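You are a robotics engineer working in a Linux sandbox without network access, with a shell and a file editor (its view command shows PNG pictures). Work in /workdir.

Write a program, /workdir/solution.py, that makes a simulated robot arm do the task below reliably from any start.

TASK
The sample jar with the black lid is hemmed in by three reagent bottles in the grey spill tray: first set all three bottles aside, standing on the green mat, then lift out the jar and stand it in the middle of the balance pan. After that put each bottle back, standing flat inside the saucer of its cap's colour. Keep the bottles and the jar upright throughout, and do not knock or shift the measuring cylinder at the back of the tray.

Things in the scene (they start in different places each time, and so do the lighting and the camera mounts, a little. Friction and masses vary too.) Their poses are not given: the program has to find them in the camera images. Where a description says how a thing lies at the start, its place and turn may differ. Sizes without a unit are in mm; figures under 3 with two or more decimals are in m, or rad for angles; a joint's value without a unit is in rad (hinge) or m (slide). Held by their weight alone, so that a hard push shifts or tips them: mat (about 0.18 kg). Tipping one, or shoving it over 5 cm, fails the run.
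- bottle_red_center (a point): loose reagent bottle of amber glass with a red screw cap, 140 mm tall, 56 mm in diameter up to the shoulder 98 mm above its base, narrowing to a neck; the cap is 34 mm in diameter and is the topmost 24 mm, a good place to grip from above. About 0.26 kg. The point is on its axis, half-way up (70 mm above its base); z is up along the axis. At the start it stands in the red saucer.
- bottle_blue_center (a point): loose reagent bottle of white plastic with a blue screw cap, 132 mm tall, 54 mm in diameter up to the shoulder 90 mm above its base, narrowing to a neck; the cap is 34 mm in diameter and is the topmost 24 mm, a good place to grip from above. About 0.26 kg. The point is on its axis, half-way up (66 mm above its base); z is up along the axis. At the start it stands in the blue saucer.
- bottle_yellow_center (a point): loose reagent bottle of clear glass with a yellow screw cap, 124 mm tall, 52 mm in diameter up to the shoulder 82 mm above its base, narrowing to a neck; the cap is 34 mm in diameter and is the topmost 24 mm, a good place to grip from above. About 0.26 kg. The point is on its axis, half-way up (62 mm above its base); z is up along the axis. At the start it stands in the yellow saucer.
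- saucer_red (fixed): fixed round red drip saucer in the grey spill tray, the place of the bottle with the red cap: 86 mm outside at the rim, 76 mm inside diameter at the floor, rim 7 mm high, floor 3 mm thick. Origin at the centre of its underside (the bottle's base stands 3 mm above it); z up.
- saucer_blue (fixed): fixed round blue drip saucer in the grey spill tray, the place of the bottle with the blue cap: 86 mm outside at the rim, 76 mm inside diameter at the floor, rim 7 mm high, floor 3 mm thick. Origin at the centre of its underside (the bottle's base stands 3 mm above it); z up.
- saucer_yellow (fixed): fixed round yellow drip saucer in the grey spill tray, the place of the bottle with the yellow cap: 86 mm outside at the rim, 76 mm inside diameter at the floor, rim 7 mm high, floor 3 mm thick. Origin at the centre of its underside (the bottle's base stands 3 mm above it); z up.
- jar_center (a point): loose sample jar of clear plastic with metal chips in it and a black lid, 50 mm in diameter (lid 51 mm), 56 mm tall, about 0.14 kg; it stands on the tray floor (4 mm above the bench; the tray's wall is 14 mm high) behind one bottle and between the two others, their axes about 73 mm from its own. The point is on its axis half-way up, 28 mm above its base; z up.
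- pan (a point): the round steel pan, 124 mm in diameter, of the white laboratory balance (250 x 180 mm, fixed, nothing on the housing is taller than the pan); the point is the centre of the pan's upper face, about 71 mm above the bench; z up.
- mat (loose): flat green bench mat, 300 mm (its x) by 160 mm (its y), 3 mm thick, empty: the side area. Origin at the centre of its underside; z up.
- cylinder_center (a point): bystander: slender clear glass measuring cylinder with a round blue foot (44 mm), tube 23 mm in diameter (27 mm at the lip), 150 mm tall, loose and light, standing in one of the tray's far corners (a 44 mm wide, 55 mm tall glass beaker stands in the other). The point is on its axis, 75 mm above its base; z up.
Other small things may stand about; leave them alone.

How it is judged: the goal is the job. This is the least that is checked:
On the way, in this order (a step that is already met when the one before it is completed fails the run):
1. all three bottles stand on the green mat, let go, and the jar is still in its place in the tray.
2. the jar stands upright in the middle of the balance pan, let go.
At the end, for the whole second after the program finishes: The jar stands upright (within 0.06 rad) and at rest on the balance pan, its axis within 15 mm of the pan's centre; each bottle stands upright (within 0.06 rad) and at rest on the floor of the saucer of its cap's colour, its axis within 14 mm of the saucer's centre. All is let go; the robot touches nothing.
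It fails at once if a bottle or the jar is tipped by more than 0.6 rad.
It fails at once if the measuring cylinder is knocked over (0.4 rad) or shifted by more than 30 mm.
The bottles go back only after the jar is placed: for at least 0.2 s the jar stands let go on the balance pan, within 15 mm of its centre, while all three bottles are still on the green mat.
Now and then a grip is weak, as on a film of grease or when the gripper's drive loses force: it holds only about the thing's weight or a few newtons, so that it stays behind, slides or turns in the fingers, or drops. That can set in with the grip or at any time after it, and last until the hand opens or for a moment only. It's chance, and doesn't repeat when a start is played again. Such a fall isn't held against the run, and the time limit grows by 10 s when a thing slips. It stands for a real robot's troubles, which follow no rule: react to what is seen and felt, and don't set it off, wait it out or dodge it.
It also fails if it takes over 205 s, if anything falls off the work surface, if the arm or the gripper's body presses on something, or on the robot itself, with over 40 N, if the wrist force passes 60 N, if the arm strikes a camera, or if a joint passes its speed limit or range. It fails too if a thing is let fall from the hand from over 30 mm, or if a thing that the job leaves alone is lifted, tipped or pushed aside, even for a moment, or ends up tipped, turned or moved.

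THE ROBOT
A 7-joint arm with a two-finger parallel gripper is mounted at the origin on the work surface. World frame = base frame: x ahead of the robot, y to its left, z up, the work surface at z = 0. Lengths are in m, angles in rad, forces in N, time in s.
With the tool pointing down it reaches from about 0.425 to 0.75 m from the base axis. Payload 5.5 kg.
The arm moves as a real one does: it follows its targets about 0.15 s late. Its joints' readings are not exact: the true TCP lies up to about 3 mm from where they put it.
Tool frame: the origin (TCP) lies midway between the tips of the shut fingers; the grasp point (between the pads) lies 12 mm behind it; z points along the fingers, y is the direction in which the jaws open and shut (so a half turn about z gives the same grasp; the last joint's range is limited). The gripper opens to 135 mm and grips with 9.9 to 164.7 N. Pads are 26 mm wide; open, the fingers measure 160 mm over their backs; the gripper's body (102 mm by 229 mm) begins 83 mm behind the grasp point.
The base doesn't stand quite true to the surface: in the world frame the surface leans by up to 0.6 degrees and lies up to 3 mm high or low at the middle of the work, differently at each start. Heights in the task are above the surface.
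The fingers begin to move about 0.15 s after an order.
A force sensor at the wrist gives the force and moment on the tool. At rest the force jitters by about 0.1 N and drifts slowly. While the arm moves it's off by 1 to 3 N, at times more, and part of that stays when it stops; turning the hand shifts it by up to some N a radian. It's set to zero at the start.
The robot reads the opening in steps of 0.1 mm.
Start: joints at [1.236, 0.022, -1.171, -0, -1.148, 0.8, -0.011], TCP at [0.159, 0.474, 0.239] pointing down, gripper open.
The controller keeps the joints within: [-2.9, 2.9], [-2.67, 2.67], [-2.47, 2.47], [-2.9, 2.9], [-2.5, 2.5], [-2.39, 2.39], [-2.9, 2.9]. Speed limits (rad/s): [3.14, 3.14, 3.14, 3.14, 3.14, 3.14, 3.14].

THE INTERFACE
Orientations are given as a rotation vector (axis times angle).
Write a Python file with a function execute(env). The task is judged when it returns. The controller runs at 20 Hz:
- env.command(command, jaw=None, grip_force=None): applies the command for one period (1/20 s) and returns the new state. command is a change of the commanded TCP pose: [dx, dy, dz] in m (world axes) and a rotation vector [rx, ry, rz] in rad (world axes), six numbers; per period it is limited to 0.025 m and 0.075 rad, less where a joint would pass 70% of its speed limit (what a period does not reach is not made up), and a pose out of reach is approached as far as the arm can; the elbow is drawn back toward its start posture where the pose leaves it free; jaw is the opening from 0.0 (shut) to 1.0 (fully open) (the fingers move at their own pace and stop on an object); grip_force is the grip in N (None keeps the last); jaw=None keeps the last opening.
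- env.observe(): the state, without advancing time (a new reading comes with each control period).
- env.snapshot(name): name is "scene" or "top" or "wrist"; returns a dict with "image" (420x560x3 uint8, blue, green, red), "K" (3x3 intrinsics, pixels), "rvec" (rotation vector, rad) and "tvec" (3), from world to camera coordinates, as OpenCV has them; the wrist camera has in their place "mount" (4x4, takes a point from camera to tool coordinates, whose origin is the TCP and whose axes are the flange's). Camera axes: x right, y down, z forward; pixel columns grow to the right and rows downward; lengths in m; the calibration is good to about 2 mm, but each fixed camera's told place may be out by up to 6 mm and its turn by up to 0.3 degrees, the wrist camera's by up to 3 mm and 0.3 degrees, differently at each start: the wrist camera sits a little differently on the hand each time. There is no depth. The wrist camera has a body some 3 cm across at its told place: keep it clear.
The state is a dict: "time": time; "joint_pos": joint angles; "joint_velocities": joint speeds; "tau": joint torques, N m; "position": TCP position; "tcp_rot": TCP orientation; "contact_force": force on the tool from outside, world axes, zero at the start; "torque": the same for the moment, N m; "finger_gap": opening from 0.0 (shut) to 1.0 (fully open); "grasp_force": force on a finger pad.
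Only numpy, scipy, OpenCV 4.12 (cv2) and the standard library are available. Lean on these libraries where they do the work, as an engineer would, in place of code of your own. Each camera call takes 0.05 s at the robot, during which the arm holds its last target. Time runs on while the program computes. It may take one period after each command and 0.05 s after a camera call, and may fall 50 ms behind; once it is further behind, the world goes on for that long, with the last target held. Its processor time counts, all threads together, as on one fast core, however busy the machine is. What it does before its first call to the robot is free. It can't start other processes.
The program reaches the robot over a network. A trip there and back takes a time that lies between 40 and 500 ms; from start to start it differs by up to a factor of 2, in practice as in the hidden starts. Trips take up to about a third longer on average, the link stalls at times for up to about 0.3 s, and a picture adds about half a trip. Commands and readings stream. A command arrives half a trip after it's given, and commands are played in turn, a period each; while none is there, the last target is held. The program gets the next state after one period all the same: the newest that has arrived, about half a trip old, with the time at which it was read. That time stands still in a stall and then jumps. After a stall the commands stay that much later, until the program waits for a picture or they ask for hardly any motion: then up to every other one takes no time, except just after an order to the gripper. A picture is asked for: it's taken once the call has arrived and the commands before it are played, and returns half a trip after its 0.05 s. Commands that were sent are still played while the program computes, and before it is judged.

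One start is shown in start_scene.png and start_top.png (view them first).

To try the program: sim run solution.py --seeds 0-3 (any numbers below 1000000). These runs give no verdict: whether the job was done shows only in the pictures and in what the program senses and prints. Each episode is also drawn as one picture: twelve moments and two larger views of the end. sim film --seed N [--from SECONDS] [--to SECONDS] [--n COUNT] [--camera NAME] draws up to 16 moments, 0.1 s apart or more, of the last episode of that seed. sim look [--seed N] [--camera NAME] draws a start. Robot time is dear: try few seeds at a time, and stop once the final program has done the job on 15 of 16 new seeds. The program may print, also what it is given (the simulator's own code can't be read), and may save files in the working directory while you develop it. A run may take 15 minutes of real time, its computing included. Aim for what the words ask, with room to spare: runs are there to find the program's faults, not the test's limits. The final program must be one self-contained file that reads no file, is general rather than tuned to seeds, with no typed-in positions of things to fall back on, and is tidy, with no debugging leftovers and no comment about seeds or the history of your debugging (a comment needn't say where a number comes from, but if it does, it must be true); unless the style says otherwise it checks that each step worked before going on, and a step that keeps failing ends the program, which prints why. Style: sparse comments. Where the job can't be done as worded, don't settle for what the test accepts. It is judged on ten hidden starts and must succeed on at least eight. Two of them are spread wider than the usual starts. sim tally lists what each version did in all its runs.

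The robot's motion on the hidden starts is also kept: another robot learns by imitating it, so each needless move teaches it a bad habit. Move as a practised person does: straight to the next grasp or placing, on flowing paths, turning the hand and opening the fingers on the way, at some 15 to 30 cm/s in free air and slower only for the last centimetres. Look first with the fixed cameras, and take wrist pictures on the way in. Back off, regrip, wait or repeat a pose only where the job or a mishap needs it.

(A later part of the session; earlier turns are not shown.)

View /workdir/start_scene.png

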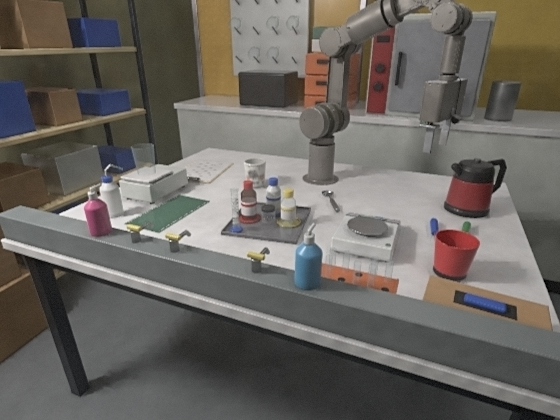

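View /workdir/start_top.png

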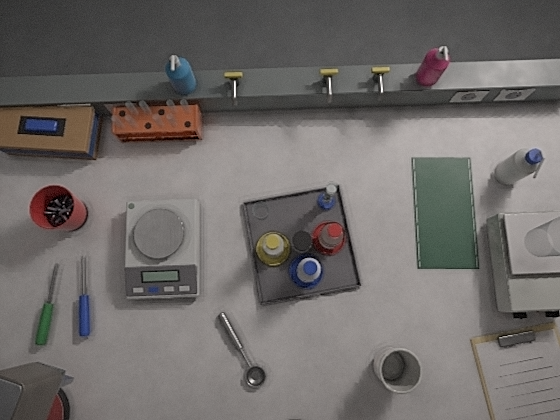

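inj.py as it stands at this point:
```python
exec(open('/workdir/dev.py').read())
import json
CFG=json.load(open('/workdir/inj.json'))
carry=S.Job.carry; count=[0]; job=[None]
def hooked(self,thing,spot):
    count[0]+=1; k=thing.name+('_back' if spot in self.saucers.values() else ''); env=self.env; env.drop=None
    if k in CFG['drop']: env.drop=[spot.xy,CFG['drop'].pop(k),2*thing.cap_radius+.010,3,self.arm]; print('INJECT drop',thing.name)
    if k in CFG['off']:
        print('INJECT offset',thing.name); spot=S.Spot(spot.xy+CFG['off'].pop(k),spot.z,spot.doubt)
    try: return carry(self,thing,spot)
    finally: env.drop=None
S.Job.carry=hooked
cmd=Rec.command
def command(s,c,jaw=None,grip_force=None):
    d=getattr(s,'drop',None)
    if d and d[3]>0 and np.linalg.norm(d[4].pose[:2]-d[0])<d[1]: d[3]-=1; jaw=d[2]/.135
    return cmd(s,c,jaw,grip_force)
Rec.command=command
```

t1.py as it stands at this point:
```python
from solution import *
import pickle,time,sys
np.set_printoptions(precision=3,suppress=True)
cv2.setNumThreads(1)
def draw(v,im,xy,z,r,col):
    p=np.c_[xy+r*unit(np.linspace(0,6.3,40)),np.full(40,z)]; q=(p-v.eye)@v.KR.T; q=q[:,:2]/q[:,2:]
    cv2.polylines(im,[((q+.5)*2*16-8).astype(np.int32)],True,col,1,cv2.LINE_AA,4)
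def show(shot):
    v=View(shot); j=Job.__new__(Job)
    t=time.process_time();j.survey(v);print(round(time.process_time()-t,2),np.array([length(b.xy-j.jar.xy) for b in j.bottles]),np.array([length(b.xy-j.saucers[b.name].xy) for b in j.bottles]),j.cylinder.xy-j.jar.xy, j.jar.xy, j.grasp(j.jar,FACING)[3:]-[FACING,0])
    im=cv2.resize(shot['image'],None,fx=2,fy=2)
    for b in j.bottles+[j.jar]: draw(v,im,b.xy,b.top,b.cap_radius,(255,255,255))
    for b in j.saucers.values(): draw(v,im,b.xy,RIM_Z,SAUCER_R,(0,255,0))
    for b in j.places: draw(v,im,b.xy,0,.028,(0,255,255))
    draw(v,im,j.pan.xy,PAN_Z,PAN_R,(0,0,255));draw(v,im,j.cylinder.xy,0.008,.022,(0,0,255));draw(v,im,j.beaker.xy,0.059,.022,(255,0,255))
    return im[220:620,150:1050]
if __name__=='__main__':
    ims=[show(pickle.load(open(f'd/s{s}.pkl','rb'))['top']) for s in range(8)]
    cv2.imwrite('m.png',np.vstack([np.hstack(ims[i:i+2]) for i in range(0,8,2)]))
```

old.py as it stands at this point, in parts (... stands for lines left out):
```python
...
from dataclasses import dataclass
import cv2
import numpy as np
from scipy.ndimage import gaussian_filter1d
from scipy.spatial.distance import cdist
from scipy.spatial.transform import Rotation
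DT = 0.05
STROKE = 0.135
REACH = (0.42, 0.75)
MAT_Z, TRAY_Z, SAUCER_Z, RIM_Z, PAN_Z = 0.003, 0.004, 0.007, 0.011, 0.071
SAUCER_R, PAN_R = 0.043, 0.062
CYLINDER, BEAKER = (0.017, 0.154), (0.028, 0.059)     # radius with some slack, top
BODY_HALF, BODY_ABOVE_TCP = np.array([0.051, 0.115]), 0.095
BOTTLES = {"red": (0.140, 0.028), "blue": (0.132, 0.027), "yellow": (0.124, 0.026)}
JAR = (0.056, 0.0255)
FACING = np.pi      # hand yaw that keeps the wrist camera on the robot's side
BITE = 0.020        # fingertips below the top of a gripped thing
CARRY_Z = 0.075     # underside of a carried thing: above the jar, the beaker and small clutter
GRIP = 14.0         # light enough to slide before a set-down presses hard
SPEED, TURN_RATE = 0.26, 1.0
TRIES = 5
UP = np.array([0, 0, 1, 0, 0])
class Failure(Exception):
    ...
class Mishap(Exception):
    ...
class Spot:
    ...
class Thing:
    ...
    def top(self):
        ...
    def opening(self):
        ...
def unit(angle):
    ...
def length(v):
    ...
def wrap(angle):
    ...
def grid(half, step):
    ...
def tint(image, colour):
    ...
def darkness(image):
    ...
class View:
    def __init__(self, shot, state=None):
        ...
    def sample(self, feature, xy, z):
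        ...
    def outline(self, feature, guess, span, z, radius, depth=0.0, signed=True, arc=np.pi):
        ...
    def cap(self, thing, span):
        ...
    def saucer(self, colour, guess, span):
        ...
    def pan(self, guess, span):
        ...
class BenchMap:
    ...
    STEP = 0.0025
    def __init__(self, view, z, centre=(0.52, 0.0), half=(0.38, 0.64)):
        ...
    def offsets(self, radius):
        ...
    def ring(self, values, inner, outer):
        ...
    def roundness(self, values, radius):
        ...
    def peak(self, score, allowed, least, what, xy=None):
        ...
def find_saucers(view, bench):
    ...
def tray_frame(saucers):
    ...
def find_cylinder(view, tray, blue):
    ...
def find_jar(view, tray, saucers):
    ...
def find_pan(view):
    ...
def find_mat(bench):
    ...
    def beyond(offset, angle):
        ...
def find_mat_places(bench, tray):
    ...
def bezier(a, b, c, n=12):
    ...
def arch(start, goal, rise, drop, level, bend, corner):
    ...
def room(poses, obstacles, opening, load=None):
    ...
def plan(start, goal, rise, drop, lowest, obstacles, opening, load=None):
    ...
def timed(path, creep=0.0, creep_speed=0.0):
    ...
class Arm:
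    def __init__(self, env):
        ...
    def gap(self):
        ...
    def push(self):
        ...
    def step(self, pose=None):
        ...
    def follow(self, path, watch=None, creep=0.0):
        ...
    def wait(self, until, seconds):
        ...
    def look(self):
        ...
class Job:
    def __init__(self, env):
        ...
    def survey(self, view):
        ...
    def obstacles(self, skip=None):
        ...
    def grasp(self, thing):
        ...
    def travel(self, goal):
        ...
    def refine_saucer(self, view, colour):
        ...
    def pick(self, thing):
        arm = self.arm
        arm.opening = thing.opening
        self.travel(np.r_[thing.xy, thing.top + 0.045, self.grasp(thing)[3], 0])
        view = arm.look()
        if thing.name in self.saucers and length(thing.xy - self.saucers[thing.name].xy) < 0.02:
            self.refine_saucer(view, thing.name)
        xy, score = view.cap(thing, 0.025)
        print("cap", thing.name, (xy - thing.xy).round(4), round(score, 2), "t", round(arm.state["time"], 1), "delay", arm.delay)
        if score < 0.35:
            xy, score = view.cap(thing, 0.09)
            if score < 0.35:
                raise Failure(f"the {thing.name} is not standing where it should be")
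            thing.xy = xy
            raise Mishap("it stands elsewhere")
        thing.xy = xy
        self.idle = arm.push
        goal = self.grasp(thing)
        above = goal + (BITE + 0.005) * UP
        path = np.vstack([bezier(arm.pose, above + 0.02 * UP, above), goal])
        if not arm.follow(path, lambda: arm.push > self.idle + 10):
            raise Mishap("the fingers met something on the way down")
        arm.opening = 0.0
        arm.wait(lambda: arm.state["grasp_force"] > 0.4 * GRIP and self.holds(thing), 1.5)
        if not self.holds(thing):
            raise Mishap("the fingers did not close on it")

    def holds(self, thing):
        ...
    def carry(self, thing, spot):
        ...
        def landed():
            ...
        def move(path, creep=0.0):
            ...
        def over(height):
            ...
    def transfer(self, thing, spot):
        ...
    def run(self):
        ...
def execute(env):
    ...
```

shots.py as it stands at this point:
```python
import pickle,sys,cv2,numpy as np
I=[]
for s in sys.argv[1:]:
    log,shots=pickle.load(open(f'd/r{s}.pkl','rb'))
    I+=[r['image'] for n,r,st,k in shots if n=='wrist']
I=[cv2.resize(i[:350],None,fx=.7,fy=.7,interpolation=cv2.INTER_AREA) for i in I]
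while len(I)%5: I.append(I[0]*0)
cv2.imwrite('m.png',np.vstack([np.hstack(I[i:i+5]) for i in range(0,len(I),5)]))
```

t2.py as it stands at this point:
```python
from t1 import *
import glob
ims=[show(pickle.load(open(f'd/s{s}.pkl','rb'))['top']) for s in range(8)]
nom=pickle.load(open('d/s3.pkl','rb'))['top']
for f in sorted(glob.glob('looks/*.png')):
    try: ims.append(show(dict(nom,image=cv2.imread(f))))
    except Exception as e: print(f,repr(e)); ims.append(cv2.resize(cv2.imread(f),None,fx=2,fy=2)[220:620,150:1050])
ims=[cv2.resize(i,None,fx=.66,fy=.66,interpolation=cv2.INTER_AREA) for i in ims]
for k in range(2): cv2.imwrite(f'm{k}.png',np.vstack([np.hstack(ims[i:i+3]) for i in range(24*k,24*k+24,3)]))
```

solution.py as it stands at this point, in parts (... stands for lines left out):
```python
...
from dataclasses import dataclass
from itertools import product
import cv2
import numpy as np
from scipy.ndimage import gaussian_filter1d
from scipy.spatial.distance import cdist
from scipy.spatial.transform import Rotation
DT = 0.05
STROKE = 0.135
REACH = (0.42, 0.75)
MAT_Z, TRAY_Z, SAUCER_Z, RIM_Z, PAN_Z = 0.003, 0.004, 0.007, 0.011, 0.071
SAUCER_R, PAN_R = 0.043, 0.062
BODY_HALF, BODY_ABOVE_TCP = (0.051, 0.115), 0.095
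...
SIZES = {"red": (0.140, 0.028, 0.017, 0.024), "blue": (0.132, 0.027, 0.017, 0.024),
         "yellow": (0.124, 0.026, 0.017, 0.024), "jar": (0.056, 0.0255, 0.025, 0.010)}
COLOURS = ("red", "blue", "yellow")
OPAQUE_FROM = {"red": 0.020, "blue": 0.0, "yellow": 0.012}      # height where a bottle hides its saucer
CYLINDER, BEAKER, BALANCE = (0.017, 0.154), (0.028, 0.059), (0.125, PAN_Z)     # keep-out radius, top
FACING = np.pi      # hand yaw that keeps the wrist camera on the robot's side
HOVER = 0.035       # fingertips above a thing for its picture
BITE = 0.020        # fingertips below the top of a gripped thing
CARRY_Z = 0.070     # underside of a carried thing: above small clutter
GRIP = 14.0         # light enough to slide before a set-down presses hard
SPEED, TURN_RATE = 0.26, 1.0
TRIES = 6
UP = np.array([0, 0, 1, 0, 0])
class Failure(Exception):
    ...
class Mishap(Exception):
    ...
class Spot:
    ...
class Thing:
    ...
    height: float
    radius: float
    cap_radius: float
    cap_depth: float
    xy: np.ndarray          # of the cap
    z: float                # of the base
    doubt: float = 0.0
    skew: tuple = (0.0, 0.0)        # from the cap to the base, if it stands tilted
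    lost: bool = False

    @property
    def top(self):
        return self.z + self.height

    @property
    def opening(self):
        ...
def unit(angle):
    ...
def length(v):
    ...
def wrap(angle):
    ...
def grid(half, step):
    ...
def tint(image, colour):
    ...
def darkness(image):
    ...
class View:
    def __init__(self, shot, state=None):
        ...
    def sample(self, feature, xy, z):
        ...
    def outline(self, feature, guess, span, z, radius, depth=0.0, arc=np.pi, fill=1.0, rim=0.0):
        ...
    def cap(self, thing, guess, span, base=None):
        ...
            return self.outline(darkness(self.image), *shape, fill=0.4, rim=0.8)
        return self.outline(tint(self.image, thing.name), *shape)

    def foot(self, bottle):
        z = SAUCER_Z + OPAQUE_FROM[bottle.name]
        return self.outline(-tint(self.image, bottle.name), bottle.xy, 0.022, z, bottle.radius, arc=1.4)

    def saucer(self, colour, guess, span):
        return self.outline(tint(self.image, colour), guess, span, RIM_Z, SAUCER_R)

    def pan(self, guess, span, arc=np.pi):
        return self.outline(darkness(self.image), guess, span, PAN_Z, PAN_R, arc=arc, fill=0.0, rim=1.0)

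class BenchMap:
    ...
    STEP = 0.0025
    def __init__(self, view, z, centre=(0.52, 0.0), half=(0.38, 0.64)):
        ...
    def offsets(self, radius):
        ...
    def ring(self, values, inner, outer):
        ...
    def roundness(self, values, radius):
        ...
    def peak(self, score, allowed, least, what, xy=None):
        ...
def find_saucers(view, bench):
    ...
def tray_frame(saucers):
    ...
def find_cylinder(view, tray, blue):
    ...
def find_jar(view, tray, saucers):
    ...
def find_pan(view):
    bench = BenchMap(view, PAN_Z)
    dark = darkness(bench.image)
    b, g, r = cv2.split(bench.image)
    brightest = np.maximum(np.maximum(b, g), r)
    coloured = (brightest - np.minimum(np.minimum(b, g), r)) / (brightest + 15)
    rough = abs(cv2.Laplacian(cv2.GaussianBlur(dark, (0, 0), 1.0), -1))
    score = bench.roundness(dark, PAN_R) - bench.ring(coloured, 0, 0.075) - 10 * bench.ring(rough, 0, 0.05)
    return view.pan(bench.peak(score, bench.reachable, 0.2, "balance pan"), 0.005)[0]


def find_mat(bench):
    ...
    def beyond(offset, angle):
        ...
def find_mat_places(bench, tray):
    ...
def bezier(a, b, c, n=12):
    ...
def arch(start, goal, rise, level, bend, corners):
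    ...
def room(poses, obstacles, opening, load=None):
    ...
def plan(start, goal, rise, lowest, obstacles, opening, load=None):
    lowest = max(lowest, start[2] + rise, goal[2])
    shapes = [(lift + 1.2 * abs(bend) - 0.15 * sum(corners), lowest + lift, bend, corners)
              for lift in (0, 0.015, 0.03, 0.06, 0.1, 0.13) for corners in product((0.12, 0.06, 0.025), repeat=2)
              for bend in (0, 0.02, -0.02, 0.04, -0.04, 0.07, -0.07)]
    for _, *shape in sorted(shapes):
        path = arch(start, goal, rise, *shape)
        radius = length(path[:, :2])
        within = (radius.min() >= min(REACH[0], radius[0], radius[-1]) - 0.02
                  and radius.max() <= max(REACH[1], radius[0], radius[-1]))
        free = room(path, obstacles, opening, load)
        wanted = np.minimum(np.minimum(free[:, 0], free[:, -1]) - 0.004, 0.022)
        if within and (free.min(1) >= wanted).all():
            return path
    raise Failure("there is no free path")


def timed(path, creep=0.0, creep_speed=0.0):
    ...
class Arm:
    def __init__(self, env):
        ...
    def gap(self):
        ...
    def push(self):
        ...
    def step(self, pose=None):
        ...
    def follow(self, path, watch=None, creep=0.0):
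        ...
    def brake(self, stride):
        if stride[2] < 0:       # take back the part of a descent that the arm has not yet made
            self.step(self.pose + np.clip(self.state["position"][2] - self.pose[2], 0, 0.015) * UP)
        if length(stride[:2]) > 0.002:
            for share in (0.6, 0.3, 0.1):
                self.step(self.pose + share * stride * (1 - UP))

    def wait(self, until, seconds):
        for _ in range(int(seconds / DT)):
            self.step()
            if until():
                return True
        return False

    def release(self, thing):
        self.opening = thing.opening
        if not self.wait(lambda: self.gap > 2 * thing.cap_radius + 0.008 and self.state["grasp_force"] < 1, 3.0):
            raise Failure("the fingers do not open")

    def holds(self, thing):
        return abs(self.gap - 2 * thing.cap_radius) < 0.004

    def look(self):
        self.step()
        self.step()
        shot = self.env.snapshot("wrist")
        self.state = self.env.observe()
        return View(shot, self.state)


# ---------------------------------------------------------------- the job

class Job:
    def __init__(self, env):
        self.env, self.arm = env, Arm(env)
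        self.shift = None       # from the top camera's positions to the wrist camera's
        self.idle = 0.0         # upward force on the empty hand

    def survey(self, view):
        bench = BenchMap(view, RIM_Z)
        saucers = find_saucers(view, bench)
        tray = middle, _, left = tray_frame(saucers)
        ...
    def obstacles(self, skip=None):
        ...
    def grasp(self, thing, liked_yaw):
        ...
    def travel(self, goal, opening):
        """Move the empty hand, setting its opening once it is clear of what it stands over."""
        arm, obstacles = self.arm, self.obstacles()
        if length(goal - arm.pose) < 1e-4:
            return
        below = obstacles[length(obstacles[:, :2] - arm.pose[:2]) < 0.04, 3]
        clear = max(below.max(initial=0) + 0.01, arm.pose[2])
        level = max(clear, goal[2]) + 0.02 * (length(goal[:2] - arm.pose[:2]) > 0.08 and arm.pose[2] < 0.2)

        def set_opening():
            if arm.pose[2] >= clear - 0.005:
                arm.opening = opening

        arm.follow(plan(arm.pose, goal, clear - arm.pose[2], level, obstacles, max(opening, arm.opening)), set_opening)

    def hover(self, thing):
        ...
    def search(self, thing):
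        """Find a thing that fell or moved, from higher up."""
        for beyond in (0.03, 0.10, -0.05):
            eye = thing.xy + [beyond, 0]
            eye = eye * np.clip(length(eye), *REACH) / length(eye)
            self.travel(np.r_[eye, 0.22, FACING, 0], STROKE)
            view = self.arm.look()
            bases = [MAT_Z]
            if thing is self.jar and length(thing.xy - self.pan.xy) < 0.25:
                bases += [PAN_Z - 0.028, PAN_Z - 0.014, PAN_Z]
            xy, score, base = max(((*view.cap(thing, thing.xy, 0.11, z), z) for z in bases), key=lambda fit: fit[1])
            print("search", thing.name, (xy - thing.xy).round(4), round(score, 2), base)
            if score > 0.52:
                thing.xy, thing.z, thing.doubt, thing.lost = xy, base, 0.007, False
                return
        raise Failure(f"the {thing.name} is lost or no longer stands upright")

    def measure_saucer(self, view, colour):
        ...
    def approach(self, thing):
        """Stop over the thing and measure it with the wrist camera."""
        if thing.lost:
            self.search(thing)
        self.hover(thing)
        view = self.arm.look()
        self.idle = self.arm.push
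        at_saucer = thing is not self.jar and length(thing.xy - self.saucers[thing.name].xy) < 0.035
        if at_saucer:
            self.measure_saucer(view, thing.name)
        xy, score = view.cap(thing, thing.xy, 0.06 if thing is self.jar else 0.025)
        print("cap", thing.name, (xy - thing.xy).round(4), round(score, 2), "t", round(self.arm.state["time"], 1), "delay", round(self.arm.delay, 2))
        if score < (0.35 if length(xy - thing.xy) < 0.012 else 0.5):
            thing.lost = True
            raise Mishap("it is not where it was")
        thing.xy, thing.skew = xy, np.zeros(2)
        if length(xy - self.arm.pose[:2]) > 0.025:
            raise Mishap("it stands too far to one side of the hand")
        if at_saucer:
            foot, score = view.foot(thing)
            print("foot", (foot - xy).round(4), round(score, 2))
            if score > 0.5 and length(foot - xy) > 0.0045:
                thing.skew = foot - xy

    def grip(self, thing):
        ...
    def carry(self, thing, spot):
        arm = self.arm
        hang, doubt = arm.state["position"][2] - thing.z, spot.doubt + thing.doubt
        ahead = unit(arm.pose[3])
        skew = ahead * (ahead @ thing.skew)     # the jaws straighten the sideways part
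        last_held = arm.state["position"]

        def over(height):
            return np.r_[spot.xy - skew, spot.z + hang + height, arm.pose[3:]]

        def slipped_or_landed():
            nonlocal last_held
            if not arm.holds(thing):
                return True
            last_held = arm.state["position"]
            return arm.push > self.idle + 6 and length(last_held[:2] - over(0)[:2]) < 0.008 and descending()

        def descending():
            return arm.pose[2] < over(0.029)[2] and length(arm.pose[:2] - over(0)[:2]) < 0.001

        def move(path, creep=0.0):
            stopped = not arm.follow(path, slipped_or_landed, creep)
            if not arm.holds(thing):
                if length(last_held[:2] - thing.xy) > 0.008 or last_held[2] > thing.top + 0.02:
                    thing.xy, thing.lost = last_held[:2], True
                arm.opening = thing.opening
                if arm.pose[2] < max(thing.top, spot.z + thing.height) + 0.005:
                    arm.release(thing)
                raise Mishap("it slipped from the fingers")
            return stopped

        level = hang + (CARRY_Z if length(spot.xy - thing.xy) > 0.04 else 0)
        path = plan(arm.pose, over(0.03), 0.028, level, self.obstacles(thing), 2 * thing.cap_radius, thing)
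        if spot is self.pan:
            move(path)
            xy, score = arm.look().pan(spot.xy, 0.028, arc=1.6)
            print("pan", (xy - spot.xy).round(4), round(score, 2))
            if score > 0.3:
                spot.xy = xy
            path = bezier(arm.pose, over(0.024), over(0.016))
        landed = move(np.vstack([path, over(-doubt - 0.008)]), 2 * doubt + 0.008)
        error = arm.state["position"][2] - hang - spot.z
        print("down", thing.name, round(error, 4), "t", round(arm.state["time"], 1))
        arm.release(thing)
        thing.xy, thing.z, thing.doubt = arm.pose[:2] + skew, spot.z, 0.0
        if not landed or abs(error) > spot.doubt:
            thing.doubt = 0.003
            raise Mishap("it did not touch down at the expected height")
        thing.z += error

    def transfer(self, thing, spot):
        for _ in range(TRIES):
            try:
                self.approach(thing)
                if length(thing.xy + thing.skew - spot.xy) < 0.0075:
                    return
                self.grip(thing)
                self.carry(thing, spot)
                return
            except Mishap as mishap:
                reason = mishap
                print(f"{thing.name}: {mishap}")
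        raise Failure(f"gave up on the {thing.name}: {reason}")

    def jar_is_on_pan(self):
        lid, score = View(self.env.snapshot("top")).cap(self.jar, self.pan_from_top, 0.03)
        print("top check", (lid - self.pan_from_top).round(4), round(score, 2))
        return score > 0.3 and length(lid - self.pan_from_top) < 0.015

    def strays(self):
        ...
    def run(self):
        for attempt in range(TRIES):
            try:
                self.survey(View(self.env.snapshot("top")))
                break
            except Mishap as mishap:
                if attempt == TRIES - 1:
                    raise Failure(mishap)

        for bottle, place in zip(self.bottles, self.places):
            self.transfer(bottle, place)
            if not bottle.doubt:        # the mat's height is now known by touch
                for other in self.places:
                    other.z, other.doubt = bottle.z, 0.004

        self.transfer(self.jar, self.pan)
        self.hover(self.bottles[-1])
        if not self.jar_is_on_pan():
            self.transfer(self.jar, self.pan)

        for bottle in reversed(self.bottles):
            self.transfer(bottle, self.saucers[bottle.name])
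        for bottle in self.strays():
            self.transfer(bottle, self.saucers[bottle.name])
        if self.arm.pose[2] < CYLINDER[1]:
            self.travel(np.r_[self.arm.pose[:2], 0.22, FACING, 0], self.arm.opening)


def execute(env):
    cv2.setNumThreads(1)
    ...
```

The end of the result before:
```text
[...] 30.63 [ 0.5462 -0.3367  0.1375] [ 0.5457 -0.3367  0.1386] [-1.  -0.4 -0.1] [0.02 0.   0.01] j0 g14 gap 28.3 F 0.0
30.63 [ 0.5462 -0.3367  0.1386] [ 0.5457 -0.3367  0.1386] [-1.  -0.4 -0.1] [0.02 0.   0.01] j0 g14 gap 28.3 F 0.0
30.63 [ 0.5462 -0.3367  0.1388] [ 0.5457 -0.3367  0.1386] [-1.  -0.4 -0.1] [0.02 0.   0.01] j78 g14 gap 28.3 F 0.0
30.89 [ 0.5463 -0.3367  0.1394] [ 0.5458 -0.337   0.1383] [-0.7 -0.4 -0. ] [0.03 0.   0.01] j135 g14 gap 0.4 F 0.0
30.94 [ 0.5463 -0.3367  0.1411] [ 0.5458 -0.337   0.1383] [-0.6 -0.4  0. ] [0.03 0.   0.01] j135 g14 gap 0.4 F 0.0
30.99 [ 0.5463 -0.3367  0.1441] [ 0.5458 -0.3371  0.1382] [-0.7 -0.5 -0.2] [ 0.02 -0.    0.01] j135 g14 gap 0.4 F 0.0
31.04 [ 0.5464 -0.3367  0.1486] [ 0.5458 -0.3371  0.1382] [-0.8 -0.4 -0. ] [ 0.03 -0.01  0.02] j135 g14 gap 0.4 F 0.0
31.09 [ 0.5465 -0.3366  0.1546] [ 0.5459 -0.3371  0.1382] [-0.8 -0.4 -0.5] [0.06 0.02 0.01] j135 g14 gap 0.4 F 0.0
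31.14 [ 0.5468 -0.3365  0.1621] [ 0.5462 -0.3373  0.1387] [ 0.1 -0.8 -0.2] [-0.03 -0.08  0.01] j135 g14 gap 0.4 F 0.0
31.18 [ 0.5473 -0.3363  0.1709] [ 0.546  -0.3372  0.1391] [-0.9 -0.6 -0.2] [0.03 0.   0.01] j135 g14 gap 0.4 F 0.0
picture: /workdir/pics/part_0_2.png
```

```bash
cd /workdir; sim film --seed 2 --from 30.9 --to 32.4 --n 16 --camera wrist
```

View /workdir/pics/part_0_2.png

```text
picture: /workdir/pics/part_1_2.png
```

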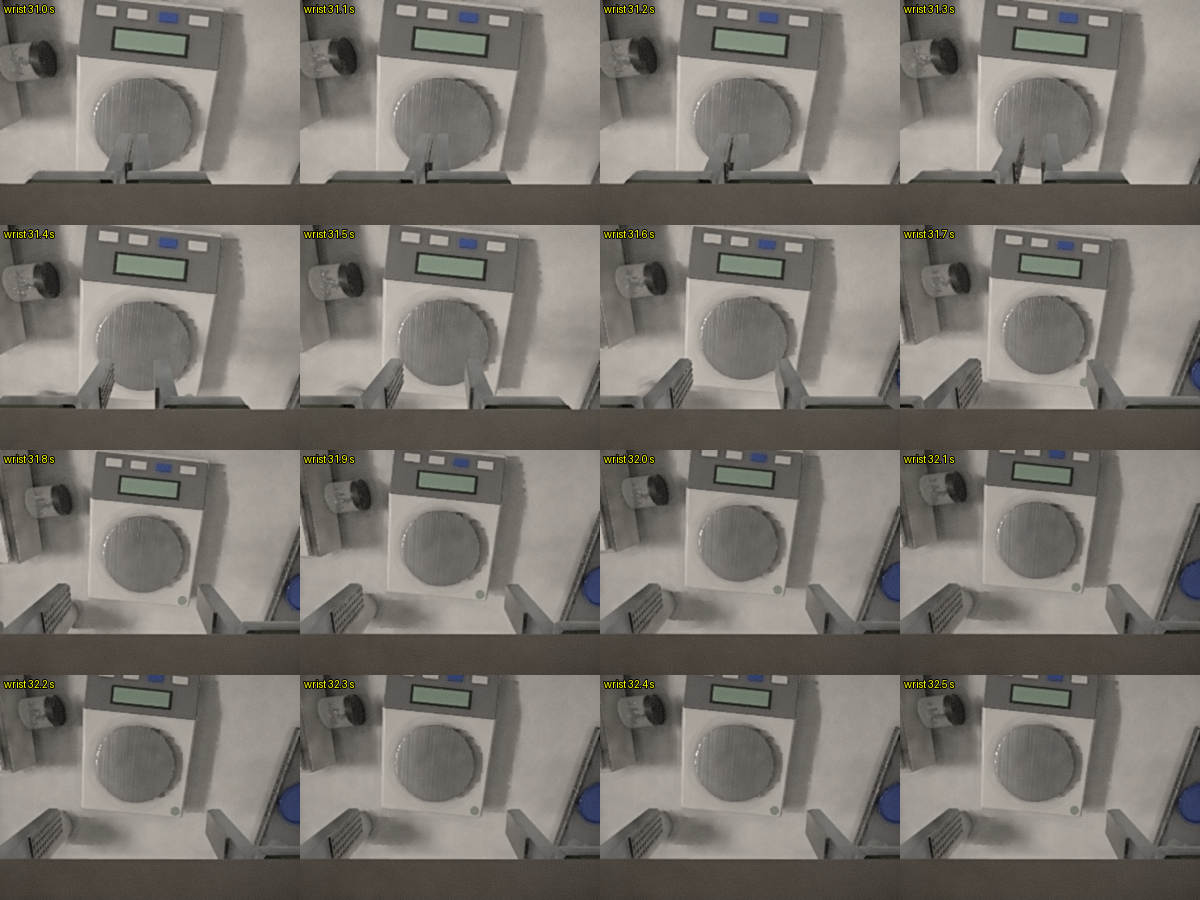

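```bash
cd /workdir; echo '{"drop":{},"off":{"red_back":[0.017,0.0],"blue_back":[-0.004,0.017],"yellow_back":[-0.018,0.0]}}' > inj.json; sim run inj.py --seeds 6; mv d/last.pkl d/r6.pkl; python3 shots.py 6
```

View /workdir/m.png

```text
seed 6: ran (77.52 s, 0.82 s of it while the program computed)
  peaks (forces smoothed over 0.04 s; joint_speed as a share of its limit): {'wrist_N': 28.0, 'joint_speed': 0.19}
  printed:
    saucer blue [0.0018 0.0053] 0.5
    cap blue [ 0.0025 -0.0016] 0.64 t 4.8 delay 0.4
    foot [-0.0018  0.001 ] 0.77
    down blue 0.0011 t 9.8
    saucer yellow [-0.0011  0.0003] 0.54
    cap yellow [-0.0018 -0.0006] 0.71 t 13.2 delay 0.35
    foot [-0.0037  0.0014] 0.65
    down yellow -0.0012 t 18.1
    saucer red [-0.0015 -0.0025] 0.54
    cap red [ 0.002  -0.0036] 0.73 t 22.0 delay 0.4
    foot [-0.0034  0.0014] 0.82
    down red -0.0003 t 27.2
    cap jar [ 0.0029 -0.0011] 0.64 t 30.6 delay 0.3
    pan [-0.0008  0.0013] 0.63
    down jar 0.0015 t 35.7
    top check [-0.0028  0.0068] 0.88
    cap red [ 0.     -0.0011] 0.68 t 40.2 delay 0.25
    INJECT offset red
    red: it slipped from the fingers
    cap red [-0.0002  0.    ] 0.67 t 43.3 delay 0.25
    down red -0.0007 t 48.2
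    cap yellow [ 0.0014 -0.0031] 0.72 t 52.1 delay 0.45
    INJECT offset yellow
    down yellow 0.0034 t 56.3
    yellow: it did not touch down at the expected height
    saucer yellow [0.0011 0.    ] 0.5
    cap yellow [ 0.0141 -0.0015] 0.69 t 57.8 delay 0.25
    foot [0.0062 0.    ] 0.55
    cap blue [-0.0018 -0.0009] 0.72 t 60.5 delay 0.25
    INJECT offset blue
    down blue 0.0092 t 64.6
    blue: it did not touch down at the expected height
    saucer blue [-0.0007 -0.0014] 0.31
    cap blue [ 0.0051 -0.0107] 0.6 t 65.9 delay 0.25
    foot [-0.0066  0.0126] 0.63
    down blue -0.0005 t 68.8
    final [ 3.2 11.2] 0.71 [-6.8  0.1] 0.63 [-1.1  2.9] 0.75
    saucer blue [0.0007 0.0011] 0.5
    cap blue [0.0033 0.0109] 0.69 t 71.9 delay 0.25
    foot [-0.0011  0.0007] 0.77
    down blue -0.0006 t 74.6
seed 6 drawn, picture: /workdir/pics/film_27_6.png
1 run
```

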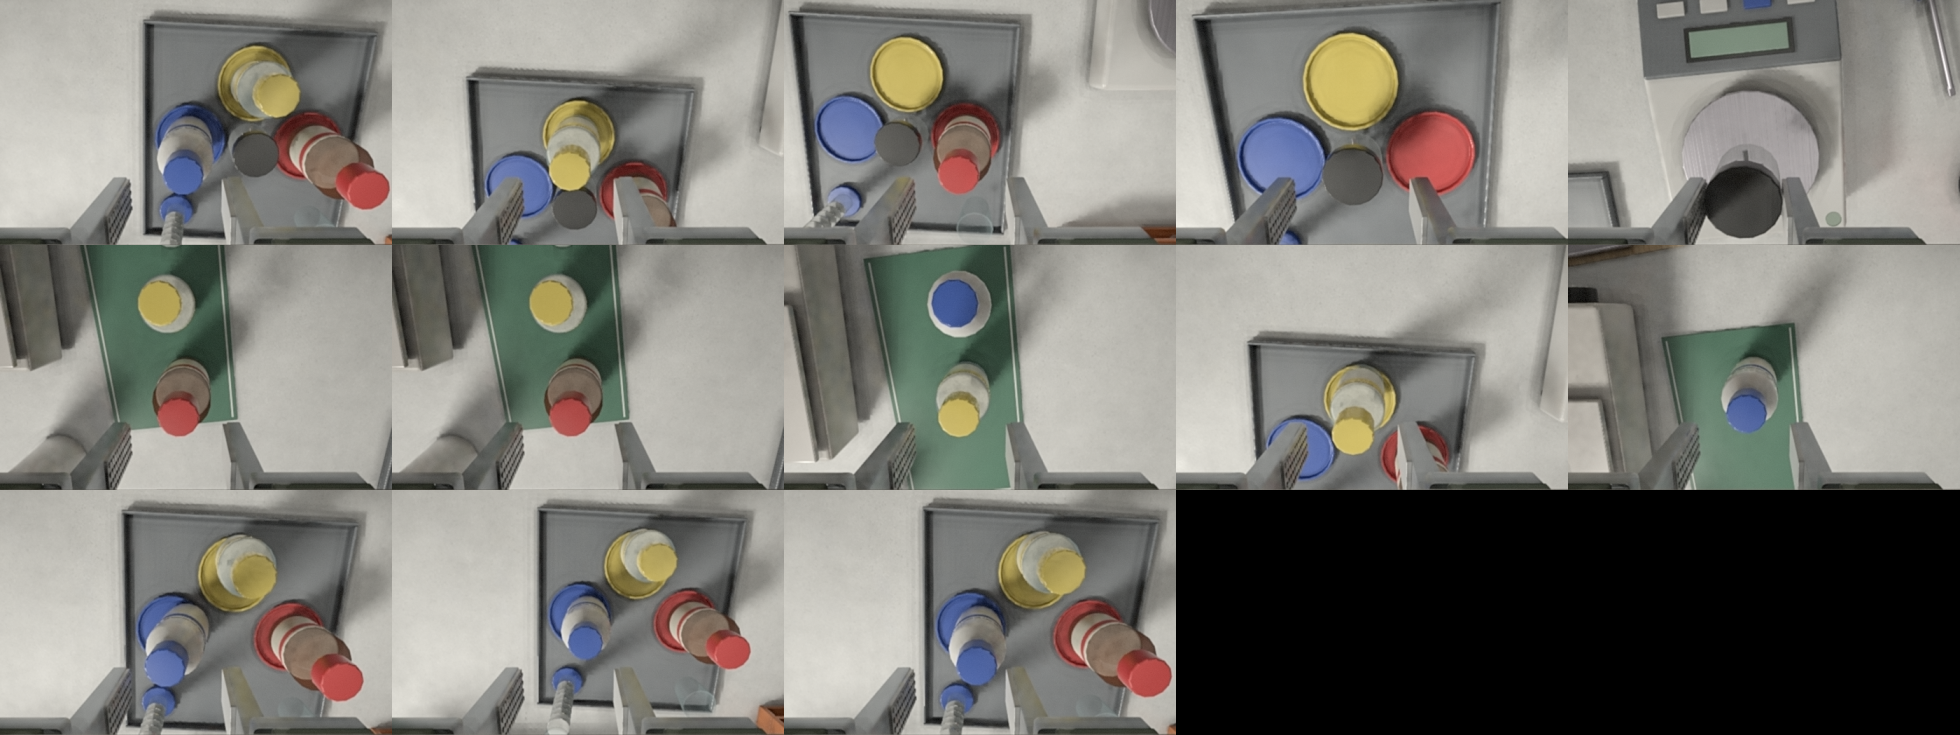

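```bash
cd /workdir; python3 - <<'E'
s=open('solution.py').read()
def rep(a,b,new):
    global s
    i=s.index(a); j=s.index(b,i); s=s[:i]+new+s[j:]
rep('    def foot(','    def saucer(','''    def stands_flat(self, bottle, saucer):
        """Whether the bottle's base is right under its cap, with the saucer showing all round its near side."""
        colour = tint(self.image, bottle.name)
        z = SAUCER_Z + OPAQUE_FROM[bottle.name]
        foot, score = self.outline(-colour, bottle.xy, 0.022, z, bottle.radius, arc=1.4)
        to_eye = self.eye[:2] - saucer
        arc = saucer + 0.037 * unit(np.arctan2(to_eye[1], to_eye[0]) + np.linspace(-1.2, 1.2, 25))
        ring = self.sample(colour, arc[None], SAUCER_Z)
        print("flat", (foot - bottle.xy).round(4), round(score, 2), ring.min().round(2), ring.max().round(2))
        return score > 0.6 and length(foot - bottle.xy) < 0.005 and ring.min() > 0.55 * ring.max()

''')
s=s.replace("    skew: tuple = (0.0, 0.0)        # from the cap to the base, if it stands tilted\n","")
s=s.replace('''"""Stop over the thing and measure it with the wrist camera."""''','''"""Stop over the thing, measure it with the wrist camera, and return the picture."""''')
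s=s.replace('''        at_saucer = thing is not self.jar and length(thing.xy - self.saucers[thing.name].xy) < 0.035
        if at_saucer:
''','''        if self.shift is None or (thing.name in COLOURS and not thing.moved):
''').replace("if self.shift is None or (thing.name in COLOURS and not thing.moved):","if thing.name in COLOURS and not thing.moved:")
s=s.replace("    lost: bool = False","    moved: bool = False\n    lost: bool = False")
s=s.replace("thing.xy, thing.skew = xy, np.zeros(2)","thing.xy = xy")
rep("        if at_saucer:","    def grip","        return view\n\n")
rep("        ahead = unit","        last_held = arm","        thing.moved = True\n")
s=s.replace("spot.xy - skew","spot.xy").replace("arm.pose[:2] + skew","arm.pose[:2]")
rep("        def slipped_or_landed","        def move",'''        def slipped_or_landed():
            nonlocal last_held
            if not arm.holds(thing):
                return True
            last_held = arm.state["position"]
            arrived = length(last_held[:2] - spot.xy) < 0.008 and arm.pose[2] < over(0.025)[2]
            return arrived and arm.push > self.idle + 6

''')
rep("        level = hang +","        if spot is self.pan",'''        path = plan(arm.pose, over(0.03), 0.028, hang + CARRY_Z, self.obstacles(thing), 2 * thing.cap_radius, thing)
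''')
rep("    def transfer","    def jar_is",'''    def transfer(self, thing, spot, rest=None):
        """Bring the thing to the spot. If it may stand tilted in the tray, stand it on `rest` first."""
        for _ in range(TRIES):
            try:
                view = self.approach(thing)
                in_tray = min(length(thing.xy - s.xy) for s in self.saucers.values()) < 0.1
                tilted = rest is not None and thing.upset and in_tray and not view.stands_flat(thing, spot.xy)
                if not tilted and length(thing.xy - spot.xy) < 0.0075:
                    return
                self.grip(thing)
                self.carry(thing, rest if tilted else spot)
                if not tilted:
                    return
                reason = "it does not stand flat in its saucer"
            except Mishap as mishap:
                reason = mishap
            print(f"{thing.name}: {reason}")
        raise Failure(f"gave up on {thing.name}: {reason}")

'''.replace(" and thing.upset",""))
s=s.replace('''        for bottle in reversed(self.bottles):
            self.transfer(bottle, self.saucers[bottle.name])
        for bottle in self.strays():
            self.transfer(bottle, self.saucers[bottle.name])
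''','''        rests = dict(zip(self.bottles, self.places))
        for bottle in reversed(self.bottles):
            self.transfer(bottle, self.saucers[bottle.name], rests[bottle])
        for bottle in self.strays():
            self.transfer(bottle, self.saucers[bottle.name], rests[bottle])
''')
s=s.replace("TRIES = 6","TRIES = 7")
open('solution.py','w').write(s)
E
cat > t13.py <<'E'
from t1 import *
for s in (6,116,101,109,112,3,4,120):
    log,shots=pickle.load(open(f'd/r{s}.pkl','rb'))
    j=Job.__new__(Job); j.survey(View(shots[0][1]))
    for k,(n,r,st,_) in enumerate(shots):
        for b in j.bottles:
            if n=='wrist' and length(st['position'][:2]-j.saucers[b.name].xy)<.03:
                v=View(r,st); b.xy=v.cap(b,st['position'][:2],.025)[0]; sa=v.saucer(b.name,j.saucers[b.name].xy,.025)[0]
                print(s,k,b.name,((b.xy-sa)*1000).round(),end=' '); print('    ->',v.stands_flat(b,sa))
E
python3 t13.py | paste - -
```

```text
6 1 blue [ 1. -2.] flat [-0.001  0.001] 0.77 0.3 0.39	    -> True
6 2 yellow [ 4. -5.] flat [-0.003  0.001] 0.65 0.38 0.44	    -> True
6 3 red [-0.  0.] flat [-0.003  0.001] 0.82 0.47 0.6	    -> True
6 10 yellow [-5. -1.] flat [ 0.006 -0.   ] 0.55 0.09 0.39	    -> False
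6 12 blue [2. 7.] flat [-0.007  0.013] 0.63 -0.2 0.39	    -> False
6 13 blue [ 2. 10.] flat [-0.001  0.001] 0.79 0.03 0.38	    -> False
6 14 blue [2. 9.] flat [-0.001  0.001] 0.77 0.14 0.39	    -> False
116 1 blue [-2.  0.] flat [0.    0.001] 0.79 0.35 0.39	    -> True
116 2 yellow [-0.  0.] flat [0.    0.001] 0.68 0.34 0.4	    -> True
116 3 red [ 2. -4.] flat [-0.     0.001] 0.81 0.53 0.59	    -> True
116 10 blue [ 1. -1.] flat [0.    0.001] 0.79 0.36 0.4	    -> True
101 1 red [-2.  0.] flat [0.001 0.001] 0.82 0.49 0.58	    -> True
101 2 yellow [ 2. -0.] flat [0.001 0.001] 0.68 0.36 0.43	    -> True
101 3 blue [-1. -3.] flat [0.001 0.   ] 0.78 0.34 0.42	    -> True
101 11 red [ 1. -1.] flat [-0.  0.] 0.82 0.5 0.58	    -> True
109 1 yellow [-3. -3.] flat [-0.001  0.   ] 0.74 0.38 0.42	    -> True
109 2 red [-1. -1.] flat [-0.002  0.   ] 0.82 0.49 0.57	    -> True
109 3 blue [-2.  0.] flat [0.001 0.   ] 0.77 0.33 0.37	    -> True
109 10 yellow [1. 4.] flat [-0.001 -0.   ] 0.74 0.37 0.43	    -> True
112 1 red [ 3. -0.] flat [-0.     0.001] 0.82 0.53 0.6	    -> True
112 2 yellow [ 0. -1.] flat [0.    0.001] 0.69 0.38 0.41	    -> True
112 3 blue [-2.  2.] flat [0.002 0.   ] 0.76 0.32 0.39	    -> True
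112 11 red [ 2. -1.] flat [-0.     0.002] 0.82 0.54 0.6	    -> True
3 1 blue [ 2. -2.] flat [0.002 0.   ] 0.77 0.31 0.35	    -> True
3 4 yellow [ 1. -1.] flat [0.    0.001] 0.68 0.33 0.37	    -> True
3 5 red [-1.  1.] flat [0.001 0.001] 0.82 0.48 0.58	    -> True
4 1 blue [3. 0.] flat [0. 0.] 0.77 0.29 0.36	    -> True
4 2 red [ 3. -4.] flat [-0.002  0.001] 0.8 0.48 0.52	    -> True
4 3 yellow [ 1. -1.] flat [-0.002  0.001] 0.71 0.31 0.36	    -> True
4 9 blue [ 0. -1.] flat [0. 0.] 0.77 0.3 0.35	    -> True
120 1 blue [-2. -1.] flat [ 0.002 -0.   ] 0.81 0.36 0.44	    -> True
120 2 yellow [ 3. -0.] flat [-0.001  0.001] 0.72 0.34 0.38	    -> True
120 3 red [-2. -4.] flat [-0.001  0.001] 0.83 0.49 0.6	    -> True
120 9 blue [1. 1.] flat [ 0.    -0.001] 0.81 0.36 0.42	    -> True
```

```bash
cd /workdir; python3 - <<'E'
import re
s=open('solution.py').read()
def rep(a,b,new):
    global s
    i=s.index(a); j=s.index(b,i); s=s[:i]+new+s[j:]
s=re.sub(r'\n +print\("(flat|search|saucer|cap|pan|down|top check|final)".*','',s)
s=s.replace("for bend in (0, 0.02, -0.02, 0.04, -0.04, 0.07, -0.07)]","for bend in (0, 0.02, -0.02, 0.04, -0.04, 0.07, -0.07, 0.12, -0.12)]")
rep("    def wait(","    def release",'''    def wait(self, until, seconds):
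        for _ in range(int(seconds / DT)):
            if until():
                return True
            self.step()
        return False

''')
rep("    def look(","# -----",'''    def look(self):
        def arrived():
            return length(self.state["position"] - self.pose[:3]) < 0.008

        self.step()
        self.step()
        shot, self.state = self.env.snapshot("wrist"), self.env.observe()
        if not arrived():
            if not self.wait(arrived, 1.5):     # out of reach: go on from where the arm is
                self.pose = np.r_[self.state["position"], self.pose[3:]]
            shot, self.state = self.env.snapshot("wrist"), self.env.observe()
        return View(shot, self.state)


''')
s=s.replace('''        self.hover(thing)
        view = self.arm.look()
''','''        self.hover(thing)
        self.arm.wait(lambda: self.arm.gap > thing.opening - 0.02, 1.5)
        view = self.arm.look()
''')
s=s.replace('''        level = max(clear, goal[2]) + 0.02 * (length(goal[:2] - arm.pose[:2]) > 0.08 and arm.pose[2] < 0.2)
''','''        level = max(clear, goal[2])
        if length(goal[:2] - arm.pose[:2]) > 0.08:
            level = max(level, goal[2] + 0.02, below.max(initial=0) + 0.05)
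''')
s=s.replace('''                in_tray = min(length(thing.xy - s.xy) for s in self.saucers.values()) < 0.1
                tilted = rest is not None and in_tray and not view.stands_flat(thing, spot.xy)
''','''                tilted = (rest is not None and length(thing.xy - rest.xy) > 0.03
                          and min(length(thing.xy - s.xy) for s in self.saucers.values()) < 0.1
                          and not view.stands_flat(thing, spot.xy))
''')
s=s.replace("other.z, other.doubt = bottle.z, 0.004","other.z, other.doubt = bottle.z, 0.005")
s=s.replace('''f"the {thing.name} is lost or no longer stands upright"''','''f"{thing.name}: not found standing upright anywhere near"''')
open('solution.py','w').write(s)
E
cat > t14.py <<'E'
import solution as S
from solution import *
import pickle,glob,time,collections,copy
cv2.setNumThreads(1)
nom=pickle.load(open('d/s3.pkl','rb'))['top']; rng=np.random.default_rng(0)
last=[None];A=S.arch
def arch2(*a): last[0]=a; return A(*a)
S.arch=arch2
class FA:
    def follow(s,p,w=None): s.pose=p[-1]; w()
stat=collections.Counter();T=[];fails=0;fr=[]
for f in sorted(glob.glob('looks/*.png')):
  j0=Job.__new__(Job); j0.survey(View(dict(nom,image=cv2.imread(f))))
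  for rep in range(6):
    j=copy.deepcopy(j0); j.arm=FA(); j.arm.pose=np.array([.159,.474,.238,4.39,0]); j.arm.opening=.135
    if rep:
        c=j.jar.xy.copy(); d=rng.uniform(-.05,.05,2); a=rng.uniform(-.2,.2); R=np.array([unit(a),unit(a+np.pi/2)])
        for o in [*j.saucers.values(),*j.bottles,j.jar,j.cylinder,j.beaker]: o.xy=c+d+R@(o.xy-c)
        if min(length(b.xy-p.xy) for b in j.bottles for p in j.places)<.12 or min(length(b.xy-j.pan.xy) for b in j.bottles)<.16: continue
    seq=list(zip(j.bottles,j.places))+[(j.jar,j.pan)]+[(b,j.saucers[b.name]) for b in j.bottles[::-1]]
    try:
      for k,(t,sp) in enumerate(seq):
        t0=time.process_time(); j.hover(t); T.append(time.process_time()-t0); a=last[0]; stat['travel',round(a[3],1),abs(a[4])]+=1
        j.arm.pose=j.grasp(t,j.arm.pose[3]); hang=t.height-BITE
        fr.append((k==3,room(j.arm.pose[None],j.obstacles(t),t.opening).min(),abs(j.arm.pose[3]-FACING),j.arm.pose[4]))
        t0=time.process_time(); p=plan(j.arm.pose,np.r_[sp.xy,sp.z+hang+.03,j.arm.pose[3:]],.028,hang+CARRY_Z,j.obstacles(t),2*t.cap_radius,t); T.append(time.process_time()-t0)
        a=last[0]; stat['carry',round(a[3]-hang,2),abs(a[4])]+=1
        j.arm.pose=p[-1]-.03*UP; t.xy,t.z=sp.xy,sp.z
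    except Failure as e: fails+=1; print(f,rep,k,e,j.arm.pose.round(3),t.xy.round(3),sp.xy.round(3))
for k in sorted(stat): print(k,stat[k])
fr=np.array(fr); print(fails,np.percentile(T,[50,90,99,100]))
for jar in (0,1): x=fr[fr[:,0]==jar]; print(x[:,1].min(),(x[:,2]>.01).mean(),(x[:,3]>0).mean())
E
python3 t14.py
```

```text
('carry', 0.07, 0) 1118
('carry', 0.07, 0.02) 24
('carry', 0.07, 0.04) 2
('carry', 0.09, 0) 158
('carry', 0.09, 0.02) 9
('carry', 0.1, 0) 338
('carry', np.float64(0.1), 0.02) 17
('carry', np.float64(0.1), 0.04) 8
('carry', np.float64(0.1), 0.07) 2
('carry', 0.17, 0) 4
('travel', np.float64(0.2), 0) 1642
('travel', np.float64(0.2), 0.02) 35
('travel', np.float64(0.2), 0.04) 3
0 [0.00084217 0.00284414 0.01160755 0.04789525]
0.027401899485743664 0.016666666666666666 0.0
0.020984044095237766 0.575 0.075
```

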